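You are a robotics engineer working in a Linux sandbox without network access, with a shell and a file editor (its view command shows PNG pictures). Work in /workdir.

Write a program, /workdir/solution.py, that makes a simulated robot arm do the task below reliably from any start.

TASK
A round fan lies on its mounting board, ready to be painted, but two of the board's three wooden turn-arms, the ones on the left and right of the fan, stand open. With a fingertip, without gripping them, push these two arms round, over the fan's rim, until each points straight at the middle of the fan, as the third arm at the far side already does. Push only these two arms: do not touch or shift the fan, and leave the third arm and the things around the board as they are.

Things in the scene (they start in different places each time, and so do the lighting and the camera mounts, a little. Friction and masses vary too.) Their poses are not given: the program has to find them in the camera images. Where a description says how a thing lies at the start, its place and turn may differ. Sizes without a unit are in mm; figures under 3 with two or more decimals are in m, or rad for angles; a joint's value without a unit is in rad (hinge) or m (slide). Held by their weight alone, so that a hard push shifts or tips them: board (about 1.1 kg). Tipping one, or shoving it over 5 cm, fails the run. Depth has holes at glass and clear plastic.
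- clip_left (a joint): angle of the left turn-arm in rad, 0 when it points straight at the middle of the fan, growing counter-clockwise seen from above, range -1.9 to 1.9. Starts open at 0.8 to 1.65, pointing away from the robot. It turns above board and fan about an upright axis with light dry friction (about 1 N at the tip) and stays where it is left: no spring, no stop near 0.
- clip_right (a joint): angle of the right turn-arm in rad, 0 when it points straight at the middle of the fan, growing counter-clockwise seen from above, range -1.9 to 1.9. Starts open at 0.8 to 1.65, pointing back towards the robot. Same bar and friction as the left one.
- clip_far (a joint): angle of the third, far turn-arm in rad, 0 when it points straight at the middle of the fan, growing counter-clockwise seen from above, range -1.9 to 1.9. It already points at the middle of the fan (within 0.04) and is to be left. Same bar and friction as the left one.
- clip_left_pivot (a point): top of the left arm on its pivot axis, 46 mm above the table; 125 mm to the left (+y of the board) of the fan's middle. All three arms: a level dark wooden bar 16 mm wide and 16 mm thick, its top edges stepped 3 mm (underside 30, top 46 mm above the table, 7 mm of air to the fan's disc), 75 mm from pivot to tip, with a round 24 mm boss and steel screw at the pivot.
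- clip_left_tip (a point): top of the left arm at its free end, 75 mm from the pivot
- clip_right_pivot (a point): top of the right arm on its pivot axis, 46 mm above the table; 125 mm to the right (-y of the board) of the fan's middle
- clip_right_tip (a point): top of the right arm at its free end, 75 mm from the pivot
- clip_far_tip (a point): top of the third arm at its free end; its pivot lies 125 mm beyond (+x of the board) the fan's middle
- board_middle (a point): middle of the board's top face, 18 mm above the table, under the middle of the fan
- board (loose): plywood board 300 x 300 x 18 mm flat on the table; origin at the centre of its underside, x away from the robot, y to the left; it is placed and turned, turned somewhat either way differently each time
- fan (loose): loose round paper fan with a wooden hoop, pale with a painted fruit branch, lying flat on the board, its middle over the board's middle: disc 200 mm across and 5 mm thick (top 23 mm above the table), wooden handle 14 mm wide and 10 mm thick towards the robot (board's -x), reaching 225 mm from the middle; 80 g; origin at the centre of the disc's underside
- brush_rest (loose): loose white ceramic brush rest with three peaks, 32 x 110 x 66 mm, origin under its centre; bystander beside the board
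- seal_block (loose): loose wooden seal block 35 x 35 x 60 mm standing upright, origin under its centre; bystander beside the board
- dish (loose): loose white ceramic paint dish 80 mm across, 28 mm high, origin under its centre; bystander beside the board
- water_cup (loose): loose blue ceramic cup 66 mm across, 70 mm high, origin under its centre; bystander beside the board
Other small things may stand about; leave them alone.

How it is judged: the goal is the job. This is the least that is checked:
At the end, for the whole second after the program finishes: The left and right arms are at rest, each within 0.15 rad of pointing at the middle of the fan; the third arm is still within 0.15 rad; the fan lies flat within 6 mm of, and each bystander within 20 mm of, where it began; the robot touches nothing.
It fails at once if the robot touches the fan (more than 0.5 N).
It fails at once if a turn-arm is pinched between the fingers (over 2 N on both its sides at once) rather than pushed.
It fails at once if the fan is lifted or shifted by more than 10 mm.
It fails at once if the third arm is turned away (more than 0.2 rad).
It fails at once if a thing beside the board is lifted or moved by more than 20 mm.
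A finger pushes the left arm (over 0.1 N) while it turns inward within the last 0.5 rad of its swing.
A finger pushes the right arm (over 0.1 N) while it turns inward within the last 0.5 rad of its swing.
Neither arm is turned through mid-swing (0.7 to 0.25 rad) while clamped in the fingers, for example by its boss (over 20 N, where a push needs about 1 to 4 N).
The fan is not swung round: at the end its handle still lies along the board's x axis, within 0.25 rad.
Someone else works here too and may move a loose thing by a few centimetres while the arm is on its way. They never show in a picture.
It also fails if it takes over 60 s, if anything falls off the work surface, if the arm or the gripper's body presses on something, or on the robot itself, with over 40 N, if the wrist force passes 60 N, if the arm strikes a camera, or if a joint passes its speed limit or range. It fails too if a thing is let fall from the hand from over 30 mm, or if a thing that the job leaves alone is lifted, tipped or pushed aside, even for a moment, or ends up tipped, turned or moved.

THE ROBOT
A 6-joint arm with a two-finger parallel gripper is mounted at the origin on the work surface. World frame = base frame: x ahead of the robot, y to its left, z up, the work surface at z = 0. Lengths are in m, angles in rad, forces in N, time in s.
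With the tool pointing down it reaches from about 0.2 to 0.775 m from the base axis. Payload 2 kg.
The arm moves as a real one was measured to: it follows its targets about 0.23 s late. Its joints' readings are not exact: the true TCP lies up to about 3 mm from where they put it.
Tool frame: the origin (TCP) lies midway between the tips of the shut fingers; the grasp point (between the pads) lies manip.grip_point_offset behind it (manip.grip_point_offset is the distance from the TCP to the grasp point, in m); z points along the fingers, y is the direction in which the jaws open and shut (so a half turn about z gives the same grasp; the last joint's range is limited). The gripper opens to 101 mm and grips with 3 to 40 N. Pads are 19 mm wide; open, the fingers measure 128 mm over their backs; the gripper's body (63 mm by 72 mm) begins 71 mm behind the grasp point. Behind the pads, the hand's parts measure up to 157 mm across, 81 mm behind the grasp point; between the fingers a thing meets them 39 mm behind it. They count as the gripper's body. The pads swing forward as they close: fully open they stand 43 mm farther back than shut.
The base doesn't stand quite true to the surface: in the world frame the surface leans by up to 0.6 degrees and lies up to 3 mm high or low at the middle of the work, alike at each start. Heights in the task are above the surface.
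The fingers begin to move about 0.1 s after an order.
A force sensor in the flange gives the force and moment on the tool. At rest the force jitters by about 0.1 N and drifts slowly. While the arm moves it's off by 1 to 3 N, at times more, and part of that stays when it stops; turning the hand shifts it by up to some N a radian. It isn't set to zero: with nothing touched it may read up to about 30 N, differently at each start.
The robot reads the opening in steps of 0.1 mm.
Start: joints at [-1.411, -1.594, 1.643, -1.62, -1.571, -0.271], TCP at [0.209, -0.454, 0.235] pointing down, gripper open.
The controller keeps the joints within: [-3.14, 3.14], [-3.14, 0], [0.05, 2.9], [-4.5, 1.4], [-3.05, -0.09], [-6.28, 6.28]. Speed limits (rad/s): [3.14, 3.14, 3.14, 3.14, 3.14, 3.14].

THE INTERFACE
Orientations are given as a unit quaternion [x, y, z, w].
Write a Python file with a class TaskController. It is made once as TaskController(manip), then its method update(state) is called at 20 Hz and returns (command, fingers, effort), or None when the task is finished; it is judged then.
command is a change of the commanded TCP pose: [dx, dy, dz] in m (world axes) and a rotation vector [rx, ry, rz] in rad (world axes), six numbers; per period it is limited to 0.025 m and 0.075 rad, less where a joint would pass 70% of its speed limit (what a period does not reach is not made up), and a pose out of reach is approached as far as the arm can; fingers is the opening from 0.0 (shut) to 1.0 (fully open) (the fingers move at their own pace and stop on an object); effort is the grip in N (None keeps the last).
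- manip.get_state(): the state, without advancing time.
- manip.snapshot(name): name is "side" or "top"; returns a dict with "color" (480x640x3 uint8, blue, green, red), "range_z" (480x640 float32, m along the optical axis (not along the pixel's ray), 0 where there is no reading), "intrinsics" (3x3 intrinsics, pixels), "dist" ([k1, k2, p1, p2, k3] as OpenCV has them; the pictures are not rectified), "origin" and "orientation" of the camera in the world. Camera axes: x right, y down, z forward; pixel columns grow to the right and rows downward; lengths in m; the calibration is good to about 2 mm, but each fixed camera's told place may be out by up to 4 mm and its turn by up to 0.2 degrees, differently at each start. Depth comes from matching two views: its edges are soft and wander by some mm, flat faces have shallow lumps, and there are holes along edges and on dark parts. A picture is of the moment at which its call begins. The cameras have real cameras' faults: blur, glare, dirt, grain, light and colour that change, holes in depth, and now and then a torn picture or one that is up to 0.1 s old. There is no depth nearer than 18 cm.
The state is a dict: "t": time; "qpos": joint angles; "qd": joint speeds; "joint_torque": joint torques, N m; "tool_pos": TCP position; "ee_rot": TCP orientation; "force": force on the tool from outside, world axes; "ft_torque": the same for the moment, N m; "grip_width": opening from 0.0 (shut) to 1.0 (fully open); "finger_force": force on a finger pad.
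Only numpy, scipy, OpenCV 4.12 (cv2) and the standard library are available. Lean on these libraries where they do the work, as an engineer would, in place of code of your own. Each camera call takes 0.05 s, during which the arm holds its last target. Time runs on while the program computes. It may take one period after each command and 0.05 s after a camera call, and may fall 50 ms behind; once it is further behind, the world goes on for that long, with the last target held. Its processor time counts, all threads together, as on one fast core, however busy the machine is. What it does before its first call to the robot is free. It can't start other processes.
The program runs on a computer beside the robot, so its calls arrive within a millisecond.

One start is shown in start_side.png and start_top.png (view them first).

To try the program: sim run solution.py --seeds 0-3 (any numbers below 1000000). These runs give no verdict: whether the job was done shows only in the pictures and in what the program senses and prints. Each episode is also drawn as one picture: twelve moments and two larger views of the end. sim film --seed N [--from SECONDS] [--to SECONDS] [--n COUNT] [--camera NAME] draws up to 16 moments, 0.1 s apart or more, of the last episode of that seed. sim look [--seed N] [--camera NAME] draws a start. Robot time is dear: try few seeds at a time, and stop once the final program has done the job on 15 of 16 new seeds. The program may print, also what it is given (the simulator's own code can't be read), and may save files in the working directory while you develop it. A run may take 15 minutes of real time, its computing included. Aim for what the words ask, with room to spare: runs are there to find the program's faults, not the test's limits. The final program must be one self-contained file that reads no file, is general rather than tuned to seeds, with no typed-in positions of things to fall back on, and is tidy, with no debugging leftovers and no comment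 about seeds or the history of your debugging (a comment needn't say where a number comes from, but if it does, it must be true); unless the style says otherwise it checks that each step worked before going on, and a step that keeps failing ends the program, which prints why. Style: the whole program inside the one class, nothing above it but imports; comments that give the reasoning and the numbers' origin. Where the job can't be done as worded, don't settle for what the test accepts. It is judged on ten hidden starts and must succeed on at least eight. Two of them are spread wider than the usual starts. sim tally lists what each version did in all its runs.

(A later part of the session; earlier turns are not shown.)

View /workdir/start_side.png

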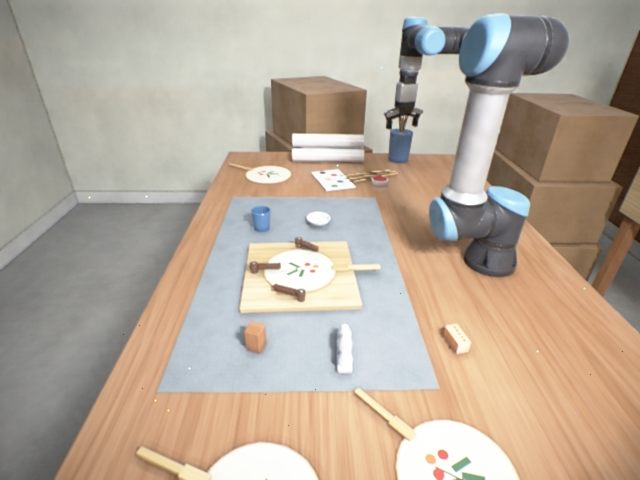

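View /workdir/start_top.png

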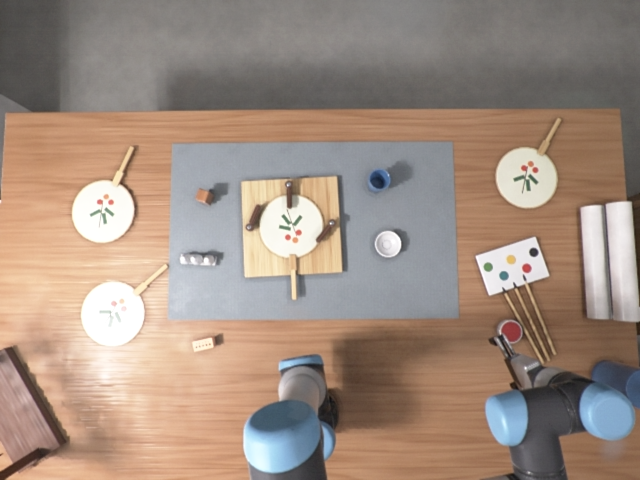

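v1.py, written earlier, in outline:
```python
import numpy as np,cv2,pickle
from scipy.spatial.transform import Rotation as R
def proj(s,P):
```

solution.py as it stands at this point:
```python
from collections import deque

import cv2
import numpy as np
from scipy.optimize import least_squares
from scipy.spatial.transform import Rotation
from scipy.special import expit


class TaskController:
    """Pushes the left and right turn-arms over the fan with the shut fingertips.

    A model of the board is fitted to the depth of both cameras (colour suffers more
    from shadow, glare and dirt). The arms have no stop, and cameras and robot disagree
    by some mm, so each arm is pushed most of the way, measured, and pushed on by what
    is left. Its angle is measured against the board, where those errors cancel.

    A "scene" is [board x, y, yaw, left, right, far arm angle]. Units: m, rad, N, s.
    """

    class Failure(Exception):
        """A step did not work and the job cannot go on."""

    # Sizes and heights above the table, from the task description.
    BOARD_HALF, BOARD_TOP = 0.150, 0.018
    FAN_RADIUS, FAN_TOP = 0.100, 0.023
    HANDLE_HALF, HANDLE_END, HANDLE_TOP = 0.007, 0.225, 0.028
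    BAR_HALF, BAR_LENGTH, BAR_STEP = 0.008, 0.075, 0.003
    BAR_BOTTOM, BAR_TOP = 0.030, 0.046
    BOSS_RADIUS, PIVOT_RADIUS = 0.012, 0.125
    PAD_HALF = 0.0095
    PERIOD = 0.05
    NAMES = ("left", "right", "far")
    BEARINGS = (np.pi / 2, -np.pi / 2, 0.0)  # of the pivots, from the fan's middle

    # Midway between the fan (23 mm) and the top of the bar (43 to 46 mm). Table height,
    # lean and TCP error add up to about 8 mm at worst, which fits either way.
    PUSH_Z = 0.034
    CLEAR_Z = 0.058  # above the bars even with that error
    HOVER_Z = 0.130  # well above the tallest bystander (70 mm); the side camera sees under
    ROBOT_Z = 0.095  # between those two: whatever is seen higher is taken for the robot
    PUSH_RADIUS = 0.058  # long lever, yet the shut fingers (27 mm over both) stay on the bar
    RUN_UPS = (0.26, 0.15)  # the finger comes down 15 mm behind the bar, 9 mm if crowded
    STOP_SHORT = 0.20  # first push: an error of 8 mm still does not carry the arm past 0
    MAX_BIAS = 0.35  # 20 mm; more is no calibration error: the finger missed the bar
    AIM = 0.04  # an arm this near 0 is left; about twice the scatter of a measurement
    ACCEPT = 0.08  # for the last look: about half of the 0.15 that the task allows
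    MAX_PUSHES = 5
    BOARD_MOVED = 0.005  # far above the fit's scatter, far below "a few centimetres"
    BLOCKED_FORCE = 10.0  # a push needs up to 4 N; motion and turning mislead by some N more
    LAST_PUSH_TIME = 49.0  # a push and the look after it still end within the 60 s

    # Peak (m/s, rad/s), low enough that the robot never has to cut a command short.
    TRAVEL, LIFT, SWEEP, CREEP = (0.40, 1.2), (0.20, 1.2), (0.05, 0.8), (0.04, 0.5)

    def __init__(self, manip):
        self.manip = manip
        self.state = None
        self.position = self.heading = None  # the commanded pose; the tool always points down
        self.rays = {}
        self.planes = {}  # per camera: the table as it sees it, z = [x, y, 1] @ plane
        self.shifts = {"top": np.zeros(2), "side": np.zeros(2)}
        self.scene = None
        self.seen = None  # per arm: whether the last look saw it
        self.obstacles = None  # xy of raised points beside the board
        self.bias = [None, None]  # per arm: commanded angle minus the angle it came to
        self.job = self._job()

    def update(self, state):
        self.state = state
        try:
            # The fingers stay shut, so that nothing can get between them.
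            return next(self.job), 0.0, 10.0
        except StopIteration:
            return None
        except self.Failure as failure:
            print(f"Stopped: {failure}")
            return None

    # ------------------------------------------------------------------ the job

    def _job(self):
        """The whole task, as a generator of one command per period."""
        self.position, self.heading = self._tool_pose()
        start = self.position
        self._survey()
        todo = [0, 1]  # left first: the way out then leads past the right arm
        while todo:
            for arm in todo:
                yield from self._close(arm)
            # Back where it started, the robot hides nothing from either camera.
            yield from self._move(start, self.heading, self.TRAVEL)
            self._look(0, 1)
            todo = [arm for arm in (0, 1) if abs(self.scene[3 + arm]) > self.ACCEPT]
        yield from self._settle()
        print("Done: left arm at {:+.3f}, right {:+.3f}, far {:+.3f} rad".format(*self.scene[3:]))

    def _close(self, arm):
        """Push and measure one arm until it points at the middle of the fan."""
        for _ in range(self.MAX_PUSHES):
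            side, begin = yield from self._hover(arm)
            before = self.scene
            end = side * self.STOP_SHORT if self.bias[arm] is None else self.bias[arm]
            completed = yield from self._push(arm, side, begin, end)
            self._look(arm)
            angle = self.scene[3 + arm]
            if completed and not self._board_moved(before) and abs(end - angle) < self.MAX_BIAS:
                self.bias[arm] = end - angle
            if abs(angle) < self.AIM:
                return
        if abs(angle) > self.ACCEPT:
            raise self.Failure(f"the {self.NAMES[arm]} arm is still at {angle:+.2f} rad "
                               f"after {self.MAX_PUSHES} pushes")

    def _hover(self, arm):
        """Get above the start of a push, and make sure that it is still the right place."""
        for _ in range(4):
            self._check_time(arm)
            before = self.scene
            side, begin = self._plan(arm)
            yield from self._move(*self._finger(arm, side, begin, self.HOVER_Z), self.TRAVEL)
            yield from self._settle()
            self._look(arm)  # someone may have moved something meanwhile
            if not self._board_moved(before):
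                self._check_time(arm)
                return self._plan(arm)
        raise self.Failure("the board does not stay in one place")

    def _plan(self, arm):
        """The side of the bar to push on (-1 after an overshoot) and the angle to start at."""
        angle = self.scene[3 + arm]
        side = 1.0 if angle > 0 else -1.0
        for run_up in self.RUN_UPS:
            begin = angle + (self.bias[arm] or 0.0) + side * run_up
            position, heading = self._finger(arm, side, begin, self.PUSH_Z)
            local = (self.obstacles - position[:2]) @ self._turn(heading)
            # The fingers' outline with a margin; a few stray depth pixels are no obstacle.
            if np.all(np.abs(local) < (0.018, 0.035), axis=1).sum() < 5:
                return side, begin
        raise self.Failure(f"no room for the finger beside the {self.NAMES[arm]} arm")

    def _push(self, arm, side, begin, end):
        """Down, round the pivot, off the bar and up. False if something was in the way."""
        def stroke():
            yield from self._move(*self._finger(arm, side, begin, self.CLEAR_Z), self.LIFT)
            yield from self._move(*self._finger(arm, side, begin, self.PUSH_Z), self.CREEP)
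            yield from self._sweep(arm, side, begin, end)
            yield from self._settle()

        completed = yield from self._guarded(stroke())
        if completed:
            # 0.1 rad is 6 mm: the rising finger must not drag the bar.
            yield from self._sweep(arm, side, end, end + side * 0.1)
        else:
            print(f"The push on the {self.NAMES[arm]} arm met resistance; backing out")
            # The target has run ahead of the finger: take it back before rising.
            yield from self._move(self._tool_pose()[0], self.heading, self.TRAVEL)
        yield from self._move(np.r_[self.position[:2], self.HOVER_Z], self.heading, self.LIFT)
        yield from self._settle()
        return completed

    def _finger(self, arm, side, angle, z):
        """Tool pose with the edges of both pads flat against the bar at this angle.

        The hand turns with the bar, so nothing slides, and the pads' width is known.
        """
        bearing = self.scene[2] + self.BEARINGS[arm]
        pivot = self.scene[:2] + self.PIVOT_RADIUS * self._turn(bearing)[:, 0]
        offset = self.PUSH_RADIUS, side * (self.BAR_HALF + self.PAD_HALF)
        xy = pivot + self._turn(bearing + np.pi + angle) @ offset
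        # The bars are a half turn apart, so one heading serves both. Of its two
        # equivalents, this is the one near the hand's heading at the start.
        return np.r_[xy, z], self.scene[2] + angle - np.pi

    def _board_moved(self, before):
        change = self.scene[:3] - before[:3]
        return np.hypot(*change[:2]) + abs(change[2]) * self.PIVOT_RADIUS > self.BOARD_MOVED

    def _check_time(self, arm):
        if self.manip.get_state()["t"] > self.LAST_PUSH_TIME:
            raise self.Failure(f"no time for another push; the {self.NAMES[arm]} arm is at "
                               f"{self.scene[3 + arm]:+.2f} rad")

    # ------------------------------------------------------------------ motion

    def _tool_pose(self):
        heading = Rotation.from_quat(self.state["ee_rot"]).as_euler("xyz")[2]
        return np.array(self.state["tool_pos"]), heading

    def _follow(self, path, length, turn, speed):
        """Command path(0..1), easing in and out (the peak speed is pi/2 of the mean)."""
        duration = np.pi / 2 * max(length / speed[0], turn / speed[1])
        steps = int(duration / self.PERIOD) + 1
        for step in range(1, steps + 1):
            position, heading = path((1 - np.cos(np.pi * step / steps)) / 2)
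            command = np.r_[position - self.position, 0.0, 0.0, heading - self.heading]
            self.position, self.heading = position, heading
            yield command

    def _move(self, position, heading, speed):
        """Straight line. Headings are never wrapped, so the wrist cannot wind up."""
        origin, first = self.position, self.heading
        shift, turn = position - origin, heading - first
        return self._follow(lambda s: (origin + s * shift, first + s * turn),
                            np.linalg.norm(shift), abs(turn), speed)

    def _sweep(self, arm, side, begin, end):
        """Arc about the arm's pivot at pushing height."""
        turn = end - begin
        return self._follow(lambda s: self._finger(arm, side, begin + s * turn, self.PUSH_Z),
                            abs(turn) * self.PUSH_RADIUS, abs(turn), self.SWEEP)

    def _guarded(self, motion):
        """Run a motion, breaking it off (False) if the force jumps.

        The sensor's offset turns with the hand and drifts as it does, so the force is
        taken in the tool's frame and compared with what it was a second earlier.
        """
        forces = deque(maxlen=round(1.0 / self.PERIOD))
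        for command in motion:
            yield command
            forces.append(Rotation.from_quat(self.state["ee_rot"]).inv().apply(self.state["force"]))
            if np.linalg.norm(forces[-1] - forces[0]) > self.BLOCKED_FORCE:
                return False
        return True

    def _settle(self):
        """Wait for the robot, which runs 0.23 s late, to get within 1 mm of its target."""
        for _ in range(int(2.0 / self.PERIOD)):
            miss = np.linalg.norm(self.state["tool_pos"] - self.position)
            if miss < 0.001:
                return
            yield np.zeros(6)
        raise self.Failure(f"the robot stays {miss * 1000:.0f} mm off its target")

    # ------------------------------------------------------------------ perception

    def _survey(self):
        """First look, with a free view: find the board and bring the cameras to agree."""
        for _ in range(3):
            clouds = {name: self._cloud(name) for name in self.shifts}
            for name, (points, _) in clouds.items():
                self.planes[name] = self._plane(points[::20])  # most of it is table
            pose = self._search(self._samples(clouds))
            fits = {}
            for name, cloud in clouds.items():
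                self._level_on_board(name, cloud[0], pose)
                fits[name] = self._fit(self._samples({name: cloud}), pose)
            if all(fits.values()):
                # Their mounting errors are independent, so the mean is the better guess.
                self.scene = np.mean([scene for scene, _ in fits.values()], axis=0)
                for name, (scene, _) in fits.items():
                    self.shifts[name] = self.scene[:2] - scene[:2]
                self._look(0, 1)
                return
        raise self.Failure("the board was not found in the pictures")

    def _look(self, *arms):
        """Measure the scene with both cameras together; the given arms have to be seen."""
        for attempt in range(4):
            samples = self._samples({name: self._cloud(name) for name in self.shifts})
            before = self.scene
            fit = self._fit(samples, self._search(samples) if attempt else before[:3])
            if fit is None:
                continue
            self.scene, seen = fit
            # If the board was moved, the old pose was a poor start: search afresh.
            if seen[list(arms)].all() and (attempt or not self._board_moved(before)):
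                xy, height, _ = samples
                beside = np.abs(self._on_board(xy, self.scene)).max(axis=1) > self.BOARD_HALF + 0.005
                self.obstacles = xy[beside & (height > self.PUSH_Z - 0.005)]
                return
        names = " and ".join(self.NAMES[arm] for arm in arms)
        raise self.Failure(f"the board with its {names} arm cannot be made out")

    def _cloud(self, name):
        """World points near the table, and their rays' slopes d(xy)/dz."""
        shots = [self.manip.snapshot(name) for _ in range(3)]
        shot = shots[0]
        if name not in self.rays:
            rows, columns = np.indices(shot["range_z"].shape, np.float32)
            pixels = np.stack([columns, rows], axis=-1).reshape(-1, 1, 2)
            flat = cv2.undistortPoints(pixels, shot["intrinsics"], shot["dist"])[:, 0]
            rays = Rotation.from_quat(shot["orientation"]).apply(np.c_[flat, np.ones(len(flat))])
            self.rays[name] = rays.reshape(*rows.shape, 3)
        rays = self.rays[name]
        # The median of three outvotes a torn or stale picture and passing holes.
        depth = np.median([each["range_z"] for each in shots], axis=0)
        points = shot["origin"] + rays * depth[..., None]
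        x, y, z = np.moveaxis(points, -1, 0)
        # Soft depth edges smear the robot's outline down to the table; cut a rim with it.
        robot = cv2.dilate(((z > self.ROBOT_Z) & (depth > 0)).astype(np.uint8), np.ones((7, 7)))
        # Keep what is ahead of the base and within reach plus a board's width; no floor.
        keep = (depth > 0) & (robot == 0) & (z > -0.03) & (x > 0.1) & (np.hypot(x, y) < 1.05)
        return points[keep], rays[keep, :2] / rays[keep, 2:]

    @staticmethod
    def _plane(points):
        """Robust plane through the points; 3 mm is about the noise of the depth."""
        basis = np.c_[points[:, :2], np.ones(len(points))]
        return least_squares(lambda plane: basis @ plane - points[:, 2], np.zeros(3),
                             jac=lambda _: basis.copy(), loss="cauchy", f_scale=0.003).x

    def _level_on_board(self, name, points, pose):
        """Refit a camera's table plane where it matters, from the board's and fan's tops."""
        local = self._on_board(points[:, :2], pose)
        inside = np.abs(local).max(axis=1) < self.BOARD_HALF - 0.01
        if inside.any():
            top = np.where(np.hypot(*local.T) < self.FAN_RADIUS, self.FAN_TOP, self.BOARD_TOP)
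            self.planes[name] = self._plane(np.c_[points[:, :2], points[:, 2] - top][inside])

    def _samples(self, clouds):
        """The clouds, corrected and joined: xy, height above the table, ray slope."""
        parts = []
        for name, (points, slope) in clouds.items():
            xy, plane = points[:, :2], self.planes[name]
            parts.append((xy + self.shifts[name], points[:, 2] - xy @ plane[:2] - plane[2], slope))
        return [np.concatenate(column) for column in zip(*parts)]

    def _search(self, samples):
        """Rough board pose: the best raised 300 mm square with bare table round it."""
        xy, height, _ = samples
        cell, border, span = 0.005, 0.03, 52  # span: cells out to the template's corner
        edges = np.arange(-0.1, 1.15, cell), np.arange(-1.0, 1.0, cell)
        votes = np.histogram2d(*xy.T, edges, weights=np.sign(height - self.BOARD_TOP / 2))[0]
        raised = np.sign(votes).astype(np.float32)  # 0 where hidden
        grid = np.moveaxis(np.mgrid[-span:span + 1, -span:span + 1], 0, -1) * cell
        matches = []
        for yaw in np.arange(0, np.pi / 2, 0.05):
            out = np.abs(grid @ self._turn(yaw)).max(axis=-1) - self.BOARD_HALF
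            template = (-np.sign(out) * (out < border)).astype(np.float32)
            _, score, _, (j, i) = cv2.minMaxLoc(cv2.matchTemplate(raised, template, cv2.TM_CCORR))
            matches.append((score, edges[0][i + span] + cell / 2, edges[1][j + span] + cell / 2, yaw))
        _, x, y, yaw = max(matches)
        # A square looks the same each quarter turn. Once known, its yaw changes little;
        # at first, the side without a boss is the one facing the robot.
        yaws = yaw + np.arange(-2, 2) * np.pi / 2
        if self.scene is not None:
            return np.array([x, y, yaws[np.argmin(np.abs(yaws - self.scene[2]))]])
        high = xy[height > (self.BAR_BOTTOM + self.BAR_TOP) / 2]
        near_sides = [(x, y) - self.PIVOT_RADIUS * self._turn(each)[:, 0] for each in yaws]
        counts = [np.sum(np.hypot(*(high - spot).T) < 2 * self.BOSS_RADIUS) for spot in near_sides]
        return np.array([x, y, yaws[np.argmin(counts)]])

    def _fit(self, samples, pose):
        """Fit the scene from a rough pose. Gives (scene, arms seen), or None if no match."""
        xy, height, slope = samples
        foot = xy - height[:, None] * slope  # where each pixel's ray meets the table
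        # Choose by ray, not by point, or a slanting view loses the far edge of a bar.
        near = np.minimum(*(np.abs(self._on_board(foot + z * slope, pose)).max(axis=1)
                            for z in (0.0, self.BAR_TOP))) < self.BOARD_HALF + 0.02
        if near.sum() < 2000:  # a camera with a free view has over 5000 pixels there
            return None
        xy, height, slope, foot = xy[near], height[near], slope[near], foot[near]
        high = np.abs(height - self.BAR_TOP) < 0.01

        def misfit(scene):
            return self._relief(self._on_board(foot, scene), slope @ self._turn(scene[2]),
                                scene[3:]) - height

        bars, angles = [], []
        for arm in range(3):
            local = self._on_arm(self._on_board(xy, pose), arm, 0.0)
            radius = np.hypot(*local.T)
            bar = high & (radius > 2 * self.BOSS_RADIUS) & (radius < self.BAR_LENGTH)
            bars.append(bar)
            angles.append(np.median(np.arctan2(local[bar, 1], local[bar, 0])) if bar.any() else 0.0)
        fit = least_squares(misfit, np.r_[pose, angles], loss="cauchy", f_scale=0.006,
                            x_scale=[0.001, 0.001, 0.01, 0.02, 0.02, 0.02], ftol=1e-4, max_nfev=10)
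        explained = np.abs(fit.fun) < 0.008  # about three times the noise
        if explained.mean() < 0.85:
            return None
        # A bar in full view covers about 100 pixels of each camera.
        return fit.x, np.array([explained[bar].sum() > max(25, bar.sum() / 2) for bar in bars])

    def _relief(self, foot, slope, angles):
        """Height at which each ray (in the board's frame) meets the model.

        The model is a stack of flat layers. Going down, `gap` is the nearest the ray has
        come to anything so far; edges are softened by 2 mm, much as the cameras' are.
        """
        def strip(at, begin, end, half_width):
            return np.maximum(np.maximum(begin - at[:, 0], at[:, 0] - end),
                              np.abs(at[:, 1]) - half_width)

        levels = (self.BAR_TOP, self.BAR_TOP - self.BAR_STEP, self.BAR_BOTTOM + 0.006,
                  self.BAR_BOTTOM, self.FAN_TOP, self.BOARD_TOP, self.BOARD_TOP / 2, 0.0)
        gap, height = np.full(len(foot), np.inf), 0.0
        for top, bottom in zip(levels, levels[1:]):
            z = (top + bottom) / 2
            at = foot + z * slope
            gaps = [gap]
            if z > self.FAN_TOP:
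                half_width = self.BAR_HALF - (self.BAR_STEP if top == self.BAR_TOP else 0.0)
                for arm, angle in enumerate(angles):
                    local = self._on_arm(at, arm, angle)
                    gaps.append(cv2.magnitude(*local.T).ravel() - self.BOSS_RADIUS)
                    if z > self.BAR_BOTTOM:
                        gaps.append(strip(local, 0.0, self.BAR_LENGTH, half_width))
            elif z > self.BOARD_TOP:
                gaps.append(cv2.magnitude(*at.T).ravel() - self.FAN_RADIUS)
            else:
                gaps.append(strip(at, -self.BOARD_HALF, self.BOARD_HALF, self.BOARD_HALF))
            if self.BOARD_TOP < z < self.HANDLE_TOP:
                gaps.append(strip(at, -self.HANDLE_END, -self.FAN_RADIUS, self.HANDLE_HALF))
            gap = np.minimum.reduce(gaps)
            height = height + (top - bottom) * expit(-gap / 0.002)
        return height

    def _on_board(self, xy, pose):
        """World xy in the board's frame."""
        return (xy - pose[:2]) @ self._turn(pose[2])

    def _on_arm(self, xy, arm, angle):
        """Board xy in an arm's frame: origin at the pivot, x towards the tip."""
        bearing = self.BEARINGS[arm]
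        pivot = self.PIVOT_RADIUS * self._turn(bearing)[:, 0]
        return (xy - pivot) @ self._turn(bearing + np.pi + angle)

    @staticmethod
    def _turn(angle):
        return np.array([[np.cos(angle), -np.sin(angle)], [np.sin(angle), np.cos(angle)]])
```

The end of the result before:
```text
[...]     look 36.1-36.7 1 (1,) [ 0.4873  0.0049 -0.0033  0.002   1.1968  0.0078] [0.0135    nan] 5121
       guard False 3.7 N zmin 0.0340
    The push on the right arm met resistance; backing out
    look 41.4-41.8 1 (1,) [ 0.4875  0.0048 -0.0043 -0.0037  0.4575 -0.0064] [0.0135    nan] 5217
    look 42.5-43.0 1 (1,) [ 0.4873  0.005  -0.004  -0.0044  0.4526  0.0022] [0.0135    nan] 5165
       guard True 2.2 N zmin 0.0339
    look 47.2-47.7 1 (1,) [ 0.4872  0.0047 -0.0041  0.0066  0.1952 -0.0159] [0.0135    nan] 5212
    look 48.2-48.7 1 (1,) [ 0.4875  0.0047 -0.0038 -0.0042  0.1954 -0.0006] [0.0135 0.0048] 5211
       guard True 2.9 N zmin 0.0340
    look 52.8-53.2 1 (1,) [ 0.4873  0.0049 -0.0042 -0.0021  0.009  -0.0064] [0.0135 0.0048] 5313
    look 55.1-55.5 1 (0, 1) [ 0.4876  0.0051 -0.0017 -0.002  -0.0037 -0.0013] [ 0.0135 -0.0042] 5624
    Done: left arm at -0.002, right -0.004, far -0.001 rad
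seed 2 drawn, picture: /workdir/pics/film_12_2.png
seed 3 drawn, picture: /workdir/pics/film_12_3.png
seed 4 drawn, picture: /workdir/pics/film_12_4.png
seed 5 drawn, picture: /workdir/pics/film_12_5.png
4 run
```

```bash
cd /workdir; cat > ov.py <<'E'
import sys,pickle,numpy as np,cv2
from v1 import proj
from solution import TaskController as T
np.set_printoptions(precision=3,suppress=True,linewidth=200)
class M:
    def __init__(s,sh): s.it={c:iter([x for n,x in sh if n==c]*9) for c in('top','side')}
    def snapshot(s,n): return next(s.it[n])
rows=[]
for f in sys.argv[1:]:
    d=pickle.load(open(f,'rb'));t,sc,sh=d['looks'][-1]
    o=T(M(sh));o.planes=d['planes'];o.shifts=d['shifts'];o.scene=sc
    print(f,sc[3:],*[o._fit(o._samples({c:o._cloud(c)}),sc[:3])[0][3:] for c in('top','side')])
    r=[]
    for c in('top','side'):
        ss=[x for n,x in sh if n==c];im=np.median([x['color'] for x in ss],0).astype('u1')
        X,Y=np.meshgrid(np.linspace(.16,-.06,550),np.linspace(.16,-.16,800),indexing='ij')
        xy=np.dstack([X,Y])@T._turn(sc[2]).T+sc[:2]-d['shifts'][c];p=d['planes'][c]
        v=cv2.remap(im,proj(ss[0],np.dstack([xy,xy@p[:2]+p[2]+.043])),None,cv2.INTER_CUBIC)
        for a in range(3):
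            b=T.BEARINGS[a];q=np.array([[0,.008],[.075,.008],[.075,-.008],[0,-.008]])@T._turn(b+np.pi+sc[3+a]).T+.125*T._turn(b)[:,0]
            cv2.polylines(v,[np.round((.16-q[:,::-1])*2500).astype('i4')],True,(0,255,0))
        cv2.line(v,(0,400),(800,400),(0,0,255));r.append(v)
    rows.append(np.hstack(r))
cv2.imwrite('a0.png',np.vstack(rows))
E
python3 ov.py data/r_4233692.pkl data/r_4159721.pkl
```

View /workdir/a0.png

```text
data/r_4233692.pkl [-0.002  0.045 -0.036] [ 0.035  0.055 -0.027] [-0.049 -0.011 -0.062]
data/r_4159721.pkl [ 0.029  0.008 -0.031] [ 0.042 -0.004 -0.025] [ 0.014  0.024 -0.043]
```

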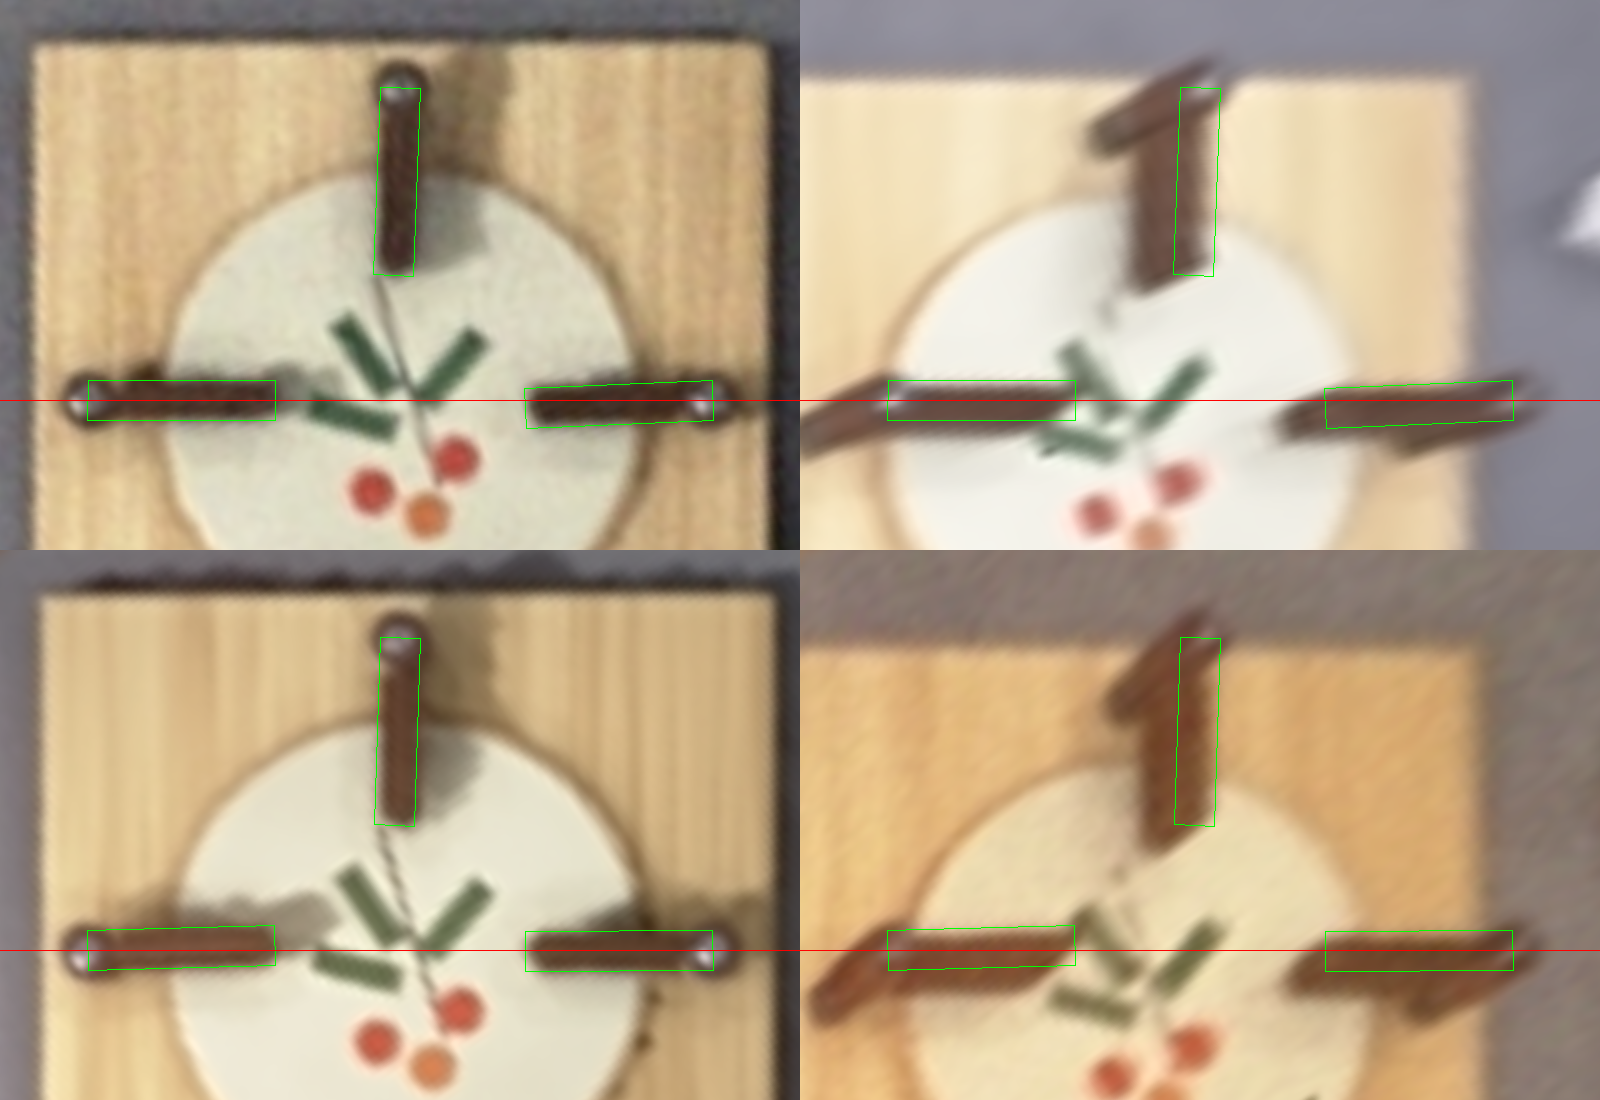

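```bash
cd /workdir; rm data/r_*; python3 - <<'E'
s=open('solution.py').read()
def r(a,b):
    global s
    assert a in s,a
    s=s.replace(a,b)
def between(a,b,new): r(s[s.index(a):s.index(b)],new)
between("    RUN_UPS =","    # Peak (m/s",'''    RUN_UPS = (0.26, 0.15)  # the finger comes down 15 mm behind the bar, 9 mm if crowded
    STOP_SHORT = 0.20  # first push: an error of 8 mm still does not carry the arm past 0
    MAX_BIAS = 0.35  # 20 mm; more is no calibration error: the finger missed the bar
    # The task allows 0.15 rad. In trials both cameras together were good to about 0.02,
    # one alone (the hand hides the other's view) to about 0.04: tighter would chase noise.
    NEAR_ENOUGH, ACCEPT = 0.08, 0.06  # with the hand above the arm; with a free view
    MAX_PUSHES = 4  # in a row on one arm; two is the rule
    BOARD_MOVED = 0.005  # far above the fit's scatter, far below "a few centimetres"
    ARM_MOVED = 0.2  # the side camera alone misread an open arm by up to 0.15 in trials
    BLOCKED_FORCE = 10.0  # a push needs up to 4 N; motion and turning mislead by some N more
    LAST_PUSH_TIME = 48.0  # a push (7 s), the way out and a look still end within the 60 s

''')
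between("        self.scene = None\n        self.seen","    def _push(",'''        self.scene = None  # as last seen
        self.obstacles = None  # xy of raised points beside the board
        self.home = None  # where the robot started: from there it hides nothing
        self.angles = [None, None]  # per arm: the angle that pushes are planned from
        self.pushed_to = [None, None]  # per arm: the angle its last push was commanded to
        self.job = self._run()

    def update(self, state):
        self.state = state
        command = next(self.job, None)
        # The fingers stay lightly shut, so that nothing can get between them.
        return None if command is None else (command, 0.0, 10.0)

    # ------------------------------------------------------------------ the job

    def _run(self):
        """Generator of one command per period; ends clear of the board even on failure."""
        self.position, self.heading = self._tool_pose()
        self.home = self.position
        try:
            yield from self._close_both()
        except self.Failure as failure:
            print(f"Stopped: {failure}")
            yield from self._rise()

    def _close_both(self):
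        self._survey()
        yield from self._measure(0, 1)
        todo = [0, 1]  # left first: the way home then leads past the right arm
        while todo:  # _check_time ends this if an arm never comes right
            for arm in todo:
                yield from self._close(arm)
            yield from self._go_home()
            yield from self._measure(0, 1)
            todo = [arm for arm in (0, 1) if abs(self.angles[arm]) > self.ACCEPT]
        print("Done: left arm at {:+.3f}, right {:+.3f}, far {:+.3f} rad".format(*self.scene[3:]))

    def _close(self, arm):
        """Push and measure one arm until it points at the middle of the fan."""
        for _ in range(self.MAX_PUSHES):
            yield from self._hover(arm)
            yield from self._push(arm, *self._plan(arm))
            yield from self._measure(arm)
            if abs(self.angles[arm]) < self.NEAR_ENOUGH:
                return
        raise self.Failure(f"the {self.NAMES[arm]} arm is still at {self.angles[arm]:+.2f} rad "
                           f"after {self.MAX_PUSHES} pushes")

    def _hover(self, arm):
        """Get above the start of a push, and make sure that nothing was moved meanwhile."""
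        for _ in range(4):
            self._check_time(arm)
            before = self.scene
            side, begin, _ = self._plan(arm)
            yield from self._move(*self._finger(arm, side, begin, self.HOVER_Z), self.TRAVEL)
            yield from self._settle()
            if self.state["grip_width"] > 0.05:
                raise self.Failure("the fingers did not shut")
            seen = self._look()
            turned = arm in seen and abs(self.scene[3 + arm] - self.angles[arm]) > self.ARM_MOVED
            if seen and not turned and not self._board_moved(before):
                self._check_time(arm)
                return
            yield from self._measure(arm)
        raise self.Failure("the board's place cannot be confirmed from above it")

    def _measure(self, *arms):
        """Take these arms' angles, getting out of the way if they cannot be seen."""
        for attempt in range(3):
            if attempt:
                yield from self._go_home()
            if self._look() >= set(arms):
                for arm in arms:
                    self.angles[arm] = self.scene[3 + arm]
                return
        names = " and ".join(self.NAMES[arm] for arm in arms)
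        raise self.Failure(f"the board with its {names} arm cannot be made out")

    def _plan(self, arm):
        """The next push: side of the bar (-1 after an overshoot), first and last angle."""
        angle, pushed_to = self.angles[arm], self.pushed_to[arm]
        side = 1.0 if angle > 0 else -1.0
        if pushed_to is not None and abs(pushed_to - angle) < self.MAX_BIAS:
            # The last push showed by how much commanded and true angles differ.
            end = bias = pushed_to - angle
        else:
            end, bias = side * min(self.STOP_SHORT, abs(angle) / 2), 0.0
        for run_up in self.RUN_UPS:
            begin = angle + bias + side * run_up
            position, heading = self._finger(arm, side, begin, self.PUSH_Z)
            local = (self.obstacles - position[:2]) @ self._turn(heading)
            # The fingers' outline with a margin; a few stray depth pixels are no obstacle.
            if np.all(np.abs(local) < (0.018, 0.035), axis=1).sum() < 5:
                return side, begin, end
        raise self.Failure(f"no room for the finger beside the {self.NAMES[arm]} arm")

''')
r('''"""Down, round the pivot, off the bar and up. False if something was in the way."""''','''"""Down beside the bar, round its pivot, off the bar and up again."""''')
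between("        completed = yield from self._guarded","    def _finger(",'''        if (yield from self._guarded(stroke())):
            self.pushed_to[arm] = end
            # 0.1 rad is 6 mm: the rising finger must not drag the bar.
            yield from self._sweep(arm, side, end, end + side * 0.1)
        else:
            print(f"The push on the {self.NAMES[arm]} arm met resistance; backing out")
            self.pushed_to[arm] = None
            # The target has run ahead of the finger: take it back before rising.
            yield from self._move(self._tool_pose()[0], self.heading, self.TRAVEL)
        yield from self._rise()
        yield from self._settle()

''')
r("    def _sweep(",'''    def _rise(self):
        above = np.r_[self.position[:2], max(self.position[2], self.HOVER_Z)]
        return self._move(above, self.heading, self.LIFT)

    def _go_home(self):
        yield from self._move(self.home, self.heading, self.TRAVEL)
        yield from self._settle()

    def _sweep(''')
between("    def _guarded(","    def _settle(",'''    def _guarded(self, motion):
        """Run a motion, breaking it off (False) if the force jumps.

        The sensor's offset shifts as the hand turns, more in world axes at some starts
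        and more in tool axes at others. A collision shows in both, and within 0.3 s.
        """
        forces = deque(maxlen=round(0.3 / self.PERIOD) + 1)
        for command in motion:
            yield command
            force = self.state["force"]
            in_tool = Rotation.from_quat(self.state["ee_rot"]).inv().apply(force)
            forces.append(np.array([force, in_tool]))
            if np.linalg.norm(forces[-1] - forces[0], axis=1).min() > self.BLOCKED_FORCE:
                return False
        return True

''')
r("                self._look(0, 1)\n","")
between("    def _look(","    def _cloud(",'''    def _look(self):
        """Update the scene from both cameras together. Gives the set of arms seen."""
        samples = self._samples({name: self._cloud(name) for name in self.shifts})
        before = self.scene
        self.scene, seen = self._fit(samples, before[:3]) or (before, set())
        if not seen or self._board_moved(before):
            # The old pose was a poor start for the fit: search afresh.
            self.scene = before
            self.scene, seen = self._fit(samples, self._search(samples)) or (before, set())
        if self._board_moved(before):
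            self.pushed_to = [None, None]
        xy, height, _ = samples
        beside = np.abs(self._on_board(xy, self.scene)).max(axis=1) > self.BOARD_HALF + 0.01
        self.obstacles = xy[beside & (height > self.PUSH_Z - 0.005)]
        return seen

''')
r("""        return fit.x, np.array([explained[bar].sum() > max(25, bar.sum() / 2) for bar in bars])""",
"""        return fit.x, {arm for arm, bar in enumerate(bars)
                       if explained[bar].sum() > max(25, bar.sum() / 2)}""")
open('solution.py','w').write(s)
E
cat > wrap.txt <<'E'

import pickle
Base=TaskController
np.set_printoptions(precision=3,suppress=True,linewidth=200)
class Rec:
    def __init__(s,m): s.m=m; s.shots=[]
    def get_state(s): return s.m.get_state()
    def snapshot(s,n):
        x=s.m.snapshot(n); s.shots.append((n,x)); return x
class TaskController(Base):
    def __init__(s,m):
        super().__init__(Rec(m)); s.log=[]; s.looks=[]
    def _look(s):
        t=s.manip.get_state()['t']
        r=super()._look()
        print('look %.1f'%t,s.scene,s.dbg)
        s.looks.append((t,s.scene,s.manip.shots[-6:]))
        return r
    def _push(s,*a):
        n=len(s.log); yield from super()._push(*a)
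        F=np.array([l['force'] for l in s.log[n-1:]]);G=Rotation.from_quat([l['ee_rot'] for l in s.log[n-1:]]).inv().apply(F)
        j=np.minimum(*(np.linalg.norm(x[6:]-x[:-6],axis=1) for x in(F,G))).max()
        print('   push',np.array(a),'jump %.1f N pad %.1f obst %.3f'%(j,max(l['finger_force'] for l in s.log[n:]),np.sort(np.hypot(*(s.obstacles-s._finger(*a[:3],0)[0][:2]).T))[4]))
    def update(s,st):
        s.log.append(st)
        r=super().update(st)
        if r is None:
            n='data/r_%d.pkl'%(s.manip.shots[0][1]['origin'][0]*1e7);print(n,s.shifts['top'])
            pickle.dump(dict(looks=[s.looks[i] for i in (0,1,-1)],planes=s.planes,shifts=s.shifts),open(n,'wb'))
        return r
E
cat > mk.sh <<'E'
sed 's/^        if explained.mean() < /        self.dbg=(round(float(explained.mean()),2),int(near.sum()),[(int(explained[b].sum()),int(b.sum())) for b in bars])\n&/' solution.py | cat - wrap.txt $1 > dev.py
E
sh mk.sh; sim run dev.py --seeds 5-10
```

```text
seed 5: ran (35.24 s, 1.94 s of it while the program computed)
  peaks (forces smoothed over 0.04 s; joint_speed as a share of its limit): {'wrist_N': 2.2, 'joint_speed': 0.48}
  printed:
    look 0.7 [ 0.488  0.005 -0.003  0.985  1.548  0.023] (0.99, 22436, [(146, 146), (110, 110), (148, 148)])
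    look 4.2 [ 0.488  0.005 -0.     0.981  1.551 -0.004] (0.99, 15626, [(112, 112), (116, 116), (92, 92)])
       push [0.    1.    1.245 0.2  ] jump 3.3 N pad 0.8 obst 0.209
    look 9.8 [ 0.487  0.005 -0.002  0.191  1.562 -0.003] (0.99, 14719, [(102, 102), (72, 72), (160, 161)])
    look 10.9 [ 0.487  0.005 -0.001  0.193  1.541  0.002] (0.99, 14863, [(101, 101), (60, 61), (153, 153)])
       push [0.    1.    0.46  0.009] jump 2.3 N pad 0.8 obst 0.223
    look 15.5 [ 0.487  0.005 -0.001 -0.03   1.536 -0.003] (0.99, 15129, [(89, 93), (80, 80), (139, 142)])
    look 18.5 [ 0.487  0.005 -0.004 -0.034  1.591  0.011] (0.99, 21045, [(155, 158), (88, 89), (155, 155)])
       push [1.    1.    1.808 0.2  ] jump 2.8 N pad 0.7 obst 0.112
    look 25.2 [ 0.487  0.005 -0.004 -0.02   0.189  0.   ] (0.99, 18313, [(147, 150), (46, 46), (142, 143)])
    look 26.2 [ 0.487  0.005 -0.003 -0.023  0.208  0.014] (0.99, 18527, [(149, 151), (48, 49), (149, 153)])
       push [1.    1.    0.46  0.011] jump 2.0 N pad 0.5 obst 0.184
    look 30.7 [ 0.487  0.005 -0.004 -0.013  0.018 -0.004] (0.99, 17852, [(147, 149), (43, 43), (144, 145)])
    look 33.5 [ 0.488  0.005 -0.003 -0.02   0.001  0.011] (0.99, 22437, [(149, 155), (127, 129), (154, 154)])
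    Done: left arm at -0.020, right +0.001, far +0.011 rad
    data/r_4244719.pkl [ 0. -0.]
seed 6: ran (34.33 s, 1.68 s of it while the program computed)
  peaks (forces smoothed over 0.04 s; joint_speed as a share of its limit): {'wrist_N': 2.16, 'joint_speed': 0.48}
  printed:
    look 0.6 [ 0.494 -0.031  0.164  0.92   1.518 -0.045] (0.99, 22126, [(169, 172), (131, 132), (154, 159)])
    look 4.0 [ 0.494 -0.031  0.164  0.917  1.509 -0.026] (0.99, 16561, [(166, 170), (129, 132), (152, 154)])
       push [0.   1.   1.18 0.2 ] jump 2.9 N pad 0.9 obst 0.107
    look 9.6 [ 0.494 -0.031  0.164  0.144  1.507 -0.051] (0.99, 16002, [(107, 107), (109, 112), (147, 150)])
    look 10.6 [ 0.494 -0.031  0.164  0.156  1.513 -0.05 ] (0.99, 15943, [(139, 139), (114, 120), (153, 158)])
       push [0.    1.    0.46  0.056] jump 2.3 N pad 0.8 obst 0.154
    look 15.0 [ 0.494 -0.031  0.162  0.016  1.517 -0.05 ] (0.99, 16181, [(80, 80), (103, 105), (151, 151)])
    look 17.8 [ 0.494 -0.032  0.165  0.004  1.495 -0.033] (0.99, 20404, [(134, 134), (81, 83), (146, 148)])
       push [1.    1.    1.778 0.2  ] jump 3.4 N pad 0.7 obst 0.113
    look 24.5 [ 0.494 -0.032  0.164  0.008  0.176 -0.037] (0.99, 17853, [(140, 141), (47, 47), (157, 162)])
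    look 25.5 [ 0.494 -0.032  0.165  0.004  0.182 -0.059] (0.99, 18176, [(139, 139), (41, 41), (143, 150)])
       push [1.    1.    0.46  0.024] jump 2.7 N pad 0.5 obst 0.180
    look 30.0 [ 0.494 -0.032  0.164  0.011  0.024 -0.048] (0.99, 17426, [(137, 137), (46, 46), (149, 151)])
    look 32.6 [ 0.494 -0.032  0.163 -0.016  0.031 -0.046] (0.99, 22143, [(143, 143), (108, 108), (156, 160)])
    Done: left arm at -0.016, right +0.031, far -0.046 rad
    data/r_4522362.pkl [0.    0.002]
seed 7: ran (35.97 s, 1.92 s of it while the program computed)
  peaks (forces smoothed over 0.04 s; joint_speed as a share of its limit): {'wrist_N': 2.18, 'joint_speed': 0.46}
  printed:
    look 0.7 [ 0.592 -0.018 -0.453  1.198  1.576 -0.016] (0.99, 22278, [(150, 152), (133, 133), (145, 146)])
    look 4.4 [ 0.591 -0.019 -0.455  1.226  1.564 -0.042] (0.99, 14334, [(59, 59), (134, 137), (66, 66)])
       push [0.    1.    1.458 0.2  ] jump 2.4 N pad 0.9 obst 0.103
    look 10.4 [ 0.591 -0.019 -0.453  0.176  1.53  -0.037] (0.99, 12834, [(61, 61), (53, 58), (65, 65)])
    look 11.4 [ 0.591 -0.018 -0.455  0.18   1.535 -0.029] (0.99, 12958, [(60, 60), (60, 63), (65, 65)])
       push [0.    1.    0.46  0.024] jump 2.4 N pad 0.7 obst 0.162
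    look 16.0 [ 0.591 -0.019 -0.455  0.002  1.554 -0.037] (0.99, 12741, [(60, 60), (60, 63), (88, 88)])
    look 19.0 [ 0.592 -0.019 -0.453 -0.     1.55  -0.02 ] (1.0, 20411, [(137, 137), (55, 55), (133, 133)])
       push [1.    1.    1.836 0.2  ] jump 3.0 N pad 0.7 obst 0.167
    look 25.8 [ 0.592 -0.018 -0.454  0.011  0.191  0.005] (0.99, 17249, [(151, 151), (54, 54), (101, 101)])
    look 26.8 [ 0.592 -0.018 -0.451 -0.004  0.175 -0.004] (0.99, 17575, [(139, 140), (55, 55), (118, 118)])
       push [1.    1.    0.46  0.009] jump 2.1 N pad 0.7 obst 0.223
    look 31.3 [ 0.592 -0.018 -0.453 -0.01  -0.005 -0.022] (0.99, 16754, [(142, 144), (62, 62), (70, 70)])
    look 34.2 [ 0.592 -0.019 -0.453 -0.007  0.018 -0.006] (0.99, 22284, [(122, 122), (129, 129), (142, 142)])
    Done: left arm at -0.007, right +0.018, far -0.006 rad
    data/r_4132774.pkl [-0.001  0.001]
seed 8: ran (34.78 s, 2.02 s of it while the program computed)
  peaks (forces smoothed over 0.04 s; joint_speed as a share of its limit): {'wrist_N': 2.11, 'joint_speed': 0.48}
  printed:
    look 0.7 [0.582 0.019 0.102 1.167 1.154 0.019] (0.99, 22801, [(157, 177), (129, 130), (162, 165)])
    look 4.4 [0.582 0.019 0.102 1.106 1.143 0.027] (0.99, 16027, [(104, 105), (115, 119), (69, 70)])
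       push [0.    1.    1.427 0.2  ] jump 4.0 N pad 0.8 obst 0.112
    look 10.3 [0.582 0.019 0.102 0.087 1.076 0.013] (0.99, 15012, [(65, 65), (50, 50), (154, 154)])
    look 11.4 [0.582 0.019 0.102 0.096 1.074 0.013] (0.99, 15008, [(58, 58), (54, 55), (155, 159)])
       push [0.    1.    0.46  0.113] jump 2.6 N pad 0.7 obst 0.158
    look 15.8 [0.582 0.019 0.102 0.01  1.074 0.014] (0.99, 14964, [(58, 58), (50, 51), (158, 159)])
    look 18.2 [0.582 0.02  0.103 0.019 1.085 0.035] (0.99, 20258, [(134, 134), (53, 53), (154, 155)])
       push [1.    1.    1.414 0.2  ] jump 3.2 N pad 0.6 obst 0.117
    look 24.2 [0.582 0.019 0.103 0.015 0.229 0.03 ] (0.99, 17441, [(150, 151), (59, 59), (149, 151)])
    look 25.2 [0.582 0.02  0.103 0.028 0.215 0.036] (0.99, 17812, [(131, 131), (52, 53), (166, 167)])
       push [ 1.     1.     0.46  -0.029] jump 2.4 N pad 0.6 obst 0.169
    look 29.9 [ 0.582  0.019  0.103  0.015 -0.029  0.019] (0.99, 16864, [(135, 136), (40, 40), (133, 134)])
    look 32.9 [ 0.582  0.019  0.102  0.018 -0.015  0.015] (0.99, 22808, [(123, 123), (121, 121), (159, 163)])
    Done: left arm at +0.018, right -0.015, far +0.015 rad
    data/r_4440986.pkl [-0.  0.]
seed 9: ran (40.04 s, 1.69 s of it while the program computed)
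  peaks (forces smoothed over 0.04 s; joint_speed as a share of its limit): {'wrist_N': 2.09, 'joint_speed': 0.45}
  printed:
    look 0.6 [ 0.591 -0.028  0.445  1.377  1.292  0.031] (0.99, 20859, [(166, 169), (107, 107), (153, 158)])
    look 4.1 [ 0.591 -0.028  0.446  1.381  1.303  0.046] (0.99, 15614, [(112, 115), (66, 66), (170, 173)])
       push [0.    1.    1.637 0.2  ] jump 2.5 N pad 0.7 obst 0.211
    look 10.5 [ 0.591 -0.028  0.446  0.29   1.296  0.049] (0.99, 13994, [(70, 70), (61, 61), (157, 172)])
    look 11.5 [ 0.591 -0.028  0.446  0.283  1.297  0.017] (0.99, 14033, [(62, 64), (59, 59), (159, 172)])
       push [ 0.    1.    0.46 -0.09] jump 2.6 N pad 0.6 obst 0.240
    look 16.2 [ 0.591 -0.028  0.449 -0.051  1.308  0.05 ] (0.99, 14154, [(50, 51), (71, 71), (159, 160)])
    look 18.9 [ 0.591 -0.028  0.443 -0.015  1.134  0.024] (0.99, 18070, [(126, 127), (43, 43), (157, 169)])
       push [1.    1.    1.552 0.2  ] jump 2.9 N pad 0.8 obst 0.100
    look 25.1 [ 0.591 -0.028  0.448 -0.012  0.07   0.019] (0.99, 15638, [(128, 128), (52, 55), (151, 157)])
    look 28.0 [ 0.591 -0.028  0.445 -0.032  0.082  0.034] (0.99, 20972, [(122, 123), (134, 139), (157, 168)])
    look 31.0 [ 0.591 -0.028  0.445 -0.026  0.087  0.036] (0.99, 15820, [(121, 122), (48, 48), (158, 169)])
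       push [1.    1.    0.46  0.118] jump 2.9 N pad 0.7 obst 0.165
    look 35.4 [ 0.591 -0.028  0.443 -0.031 -0.004  0.039] (0.99, 15283, [(116, 118), (53, 53), (164, 172)])
    look 38.3 [ 0.591 -0.028  0.444 -0.037  0.002  0.035] (0.99, 20734, [(122, 124), (123, 130), (156, 162)])
    Done: left arm at -0.037, right +0.002, far +0.035 rad
    data/r_4227930.pkl [-0.002  0.001]
seed 10: ran (34.99 s, 2.14 s of it while the program computed)
  peaks (forces smoothed over 0.04 s; joint_speed as a share of its limit): {'wrist_N': 1.86, 'joint_speed': 0.48}
  printed:
    look 0.6 [ 0.513  0.051 -0.03   1.019  1.296 -0.   ] (0.99, 22907, [(170, 172), (121, 121), (164, 173)])
    look 4.3 [ 0.514  0.051 -0.031  1.012  1.289  0.005] (0.99, 16426, [(114, 116), (117, 119), (73, 81)])
       push [0.    1.    1.279 0.2  ] jump 2.6 N pad 0.8 obst 0.192
    look 10.0 [ 0.514  0.051 -0.029  0.167  1.289 -0.011] (0.99, 15942, [(129, 131), (56, 56), (171, 181)])
    look 11.1 [ 0.514  0.051 -0.028  0.157  1.299 -0.019] (0.99, 15872, [(87, 88), (73, 79), (162, 167)])
       push [0.    1.    0.46  0.033] jump 3.2 N pad 0.8 obst 0.210
    look 15.6 [ 0.514  0.051 -0.028 -0.023  1.311  0.002] (0.99, 16148, [(113, 117), (61, 62), (171, 174)])
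    look 18.3 [ 0.514  0.051 -0.028 -0.027  1.307 -0.001] (0.99, 20733, [(128, 128), (69, 70), (172, 172)])
       push [1.    1.    1.556 0.2  ] jump 2.3 N pad 0.7 obst 0.112
    look 24.6 [ 0.514  0.051 -0.03  -0.018  0.18  -0.021] (0.99, 18901, [(130, 130), (48, 48), (164, 169)])
    look 25.6 [ 0.513  0.051 -0.03  -0.02   0.197 -0.012] (0.99, 19260, [(132, 133), (48, 48), (165, 177)])
       push [1.   1.   0.46 0.02] jump 2.4 N pad 0.5 obst 0.173
    look 30.2 [ 0.513  0.051 -0.029 -0.027  0.014  0.001] (0.99, 18505, [(129, 131), (46, 46), (164, 171)])
    look 33.2 [ 0.513  0.051 -0.031 -0.     0.027 -0.013] (0.99, 22902, [(138, 143), (129, 129), (168, 173)])
    Done: left arm at -0.000, right +0.027, far -0.013 rad
    data/r_4504589.pkl [-0.001  0.001]
seed 5 drawn, picture: /workdir/pics/film_18_5.png
seed 6 drawn, picture: /workdir/pics/film_18_6.png
seed 7 drawn, picture: /workdir/pics/film_18_7.png
seed 8 drawn, picture: /workdir/pics/film_18_8.png
seed 9 drawn, picture: /workdir/pics/film_18_9.png
seed 10 drawn, picture: /workdir/pics/film_18_10.png
6 run
```

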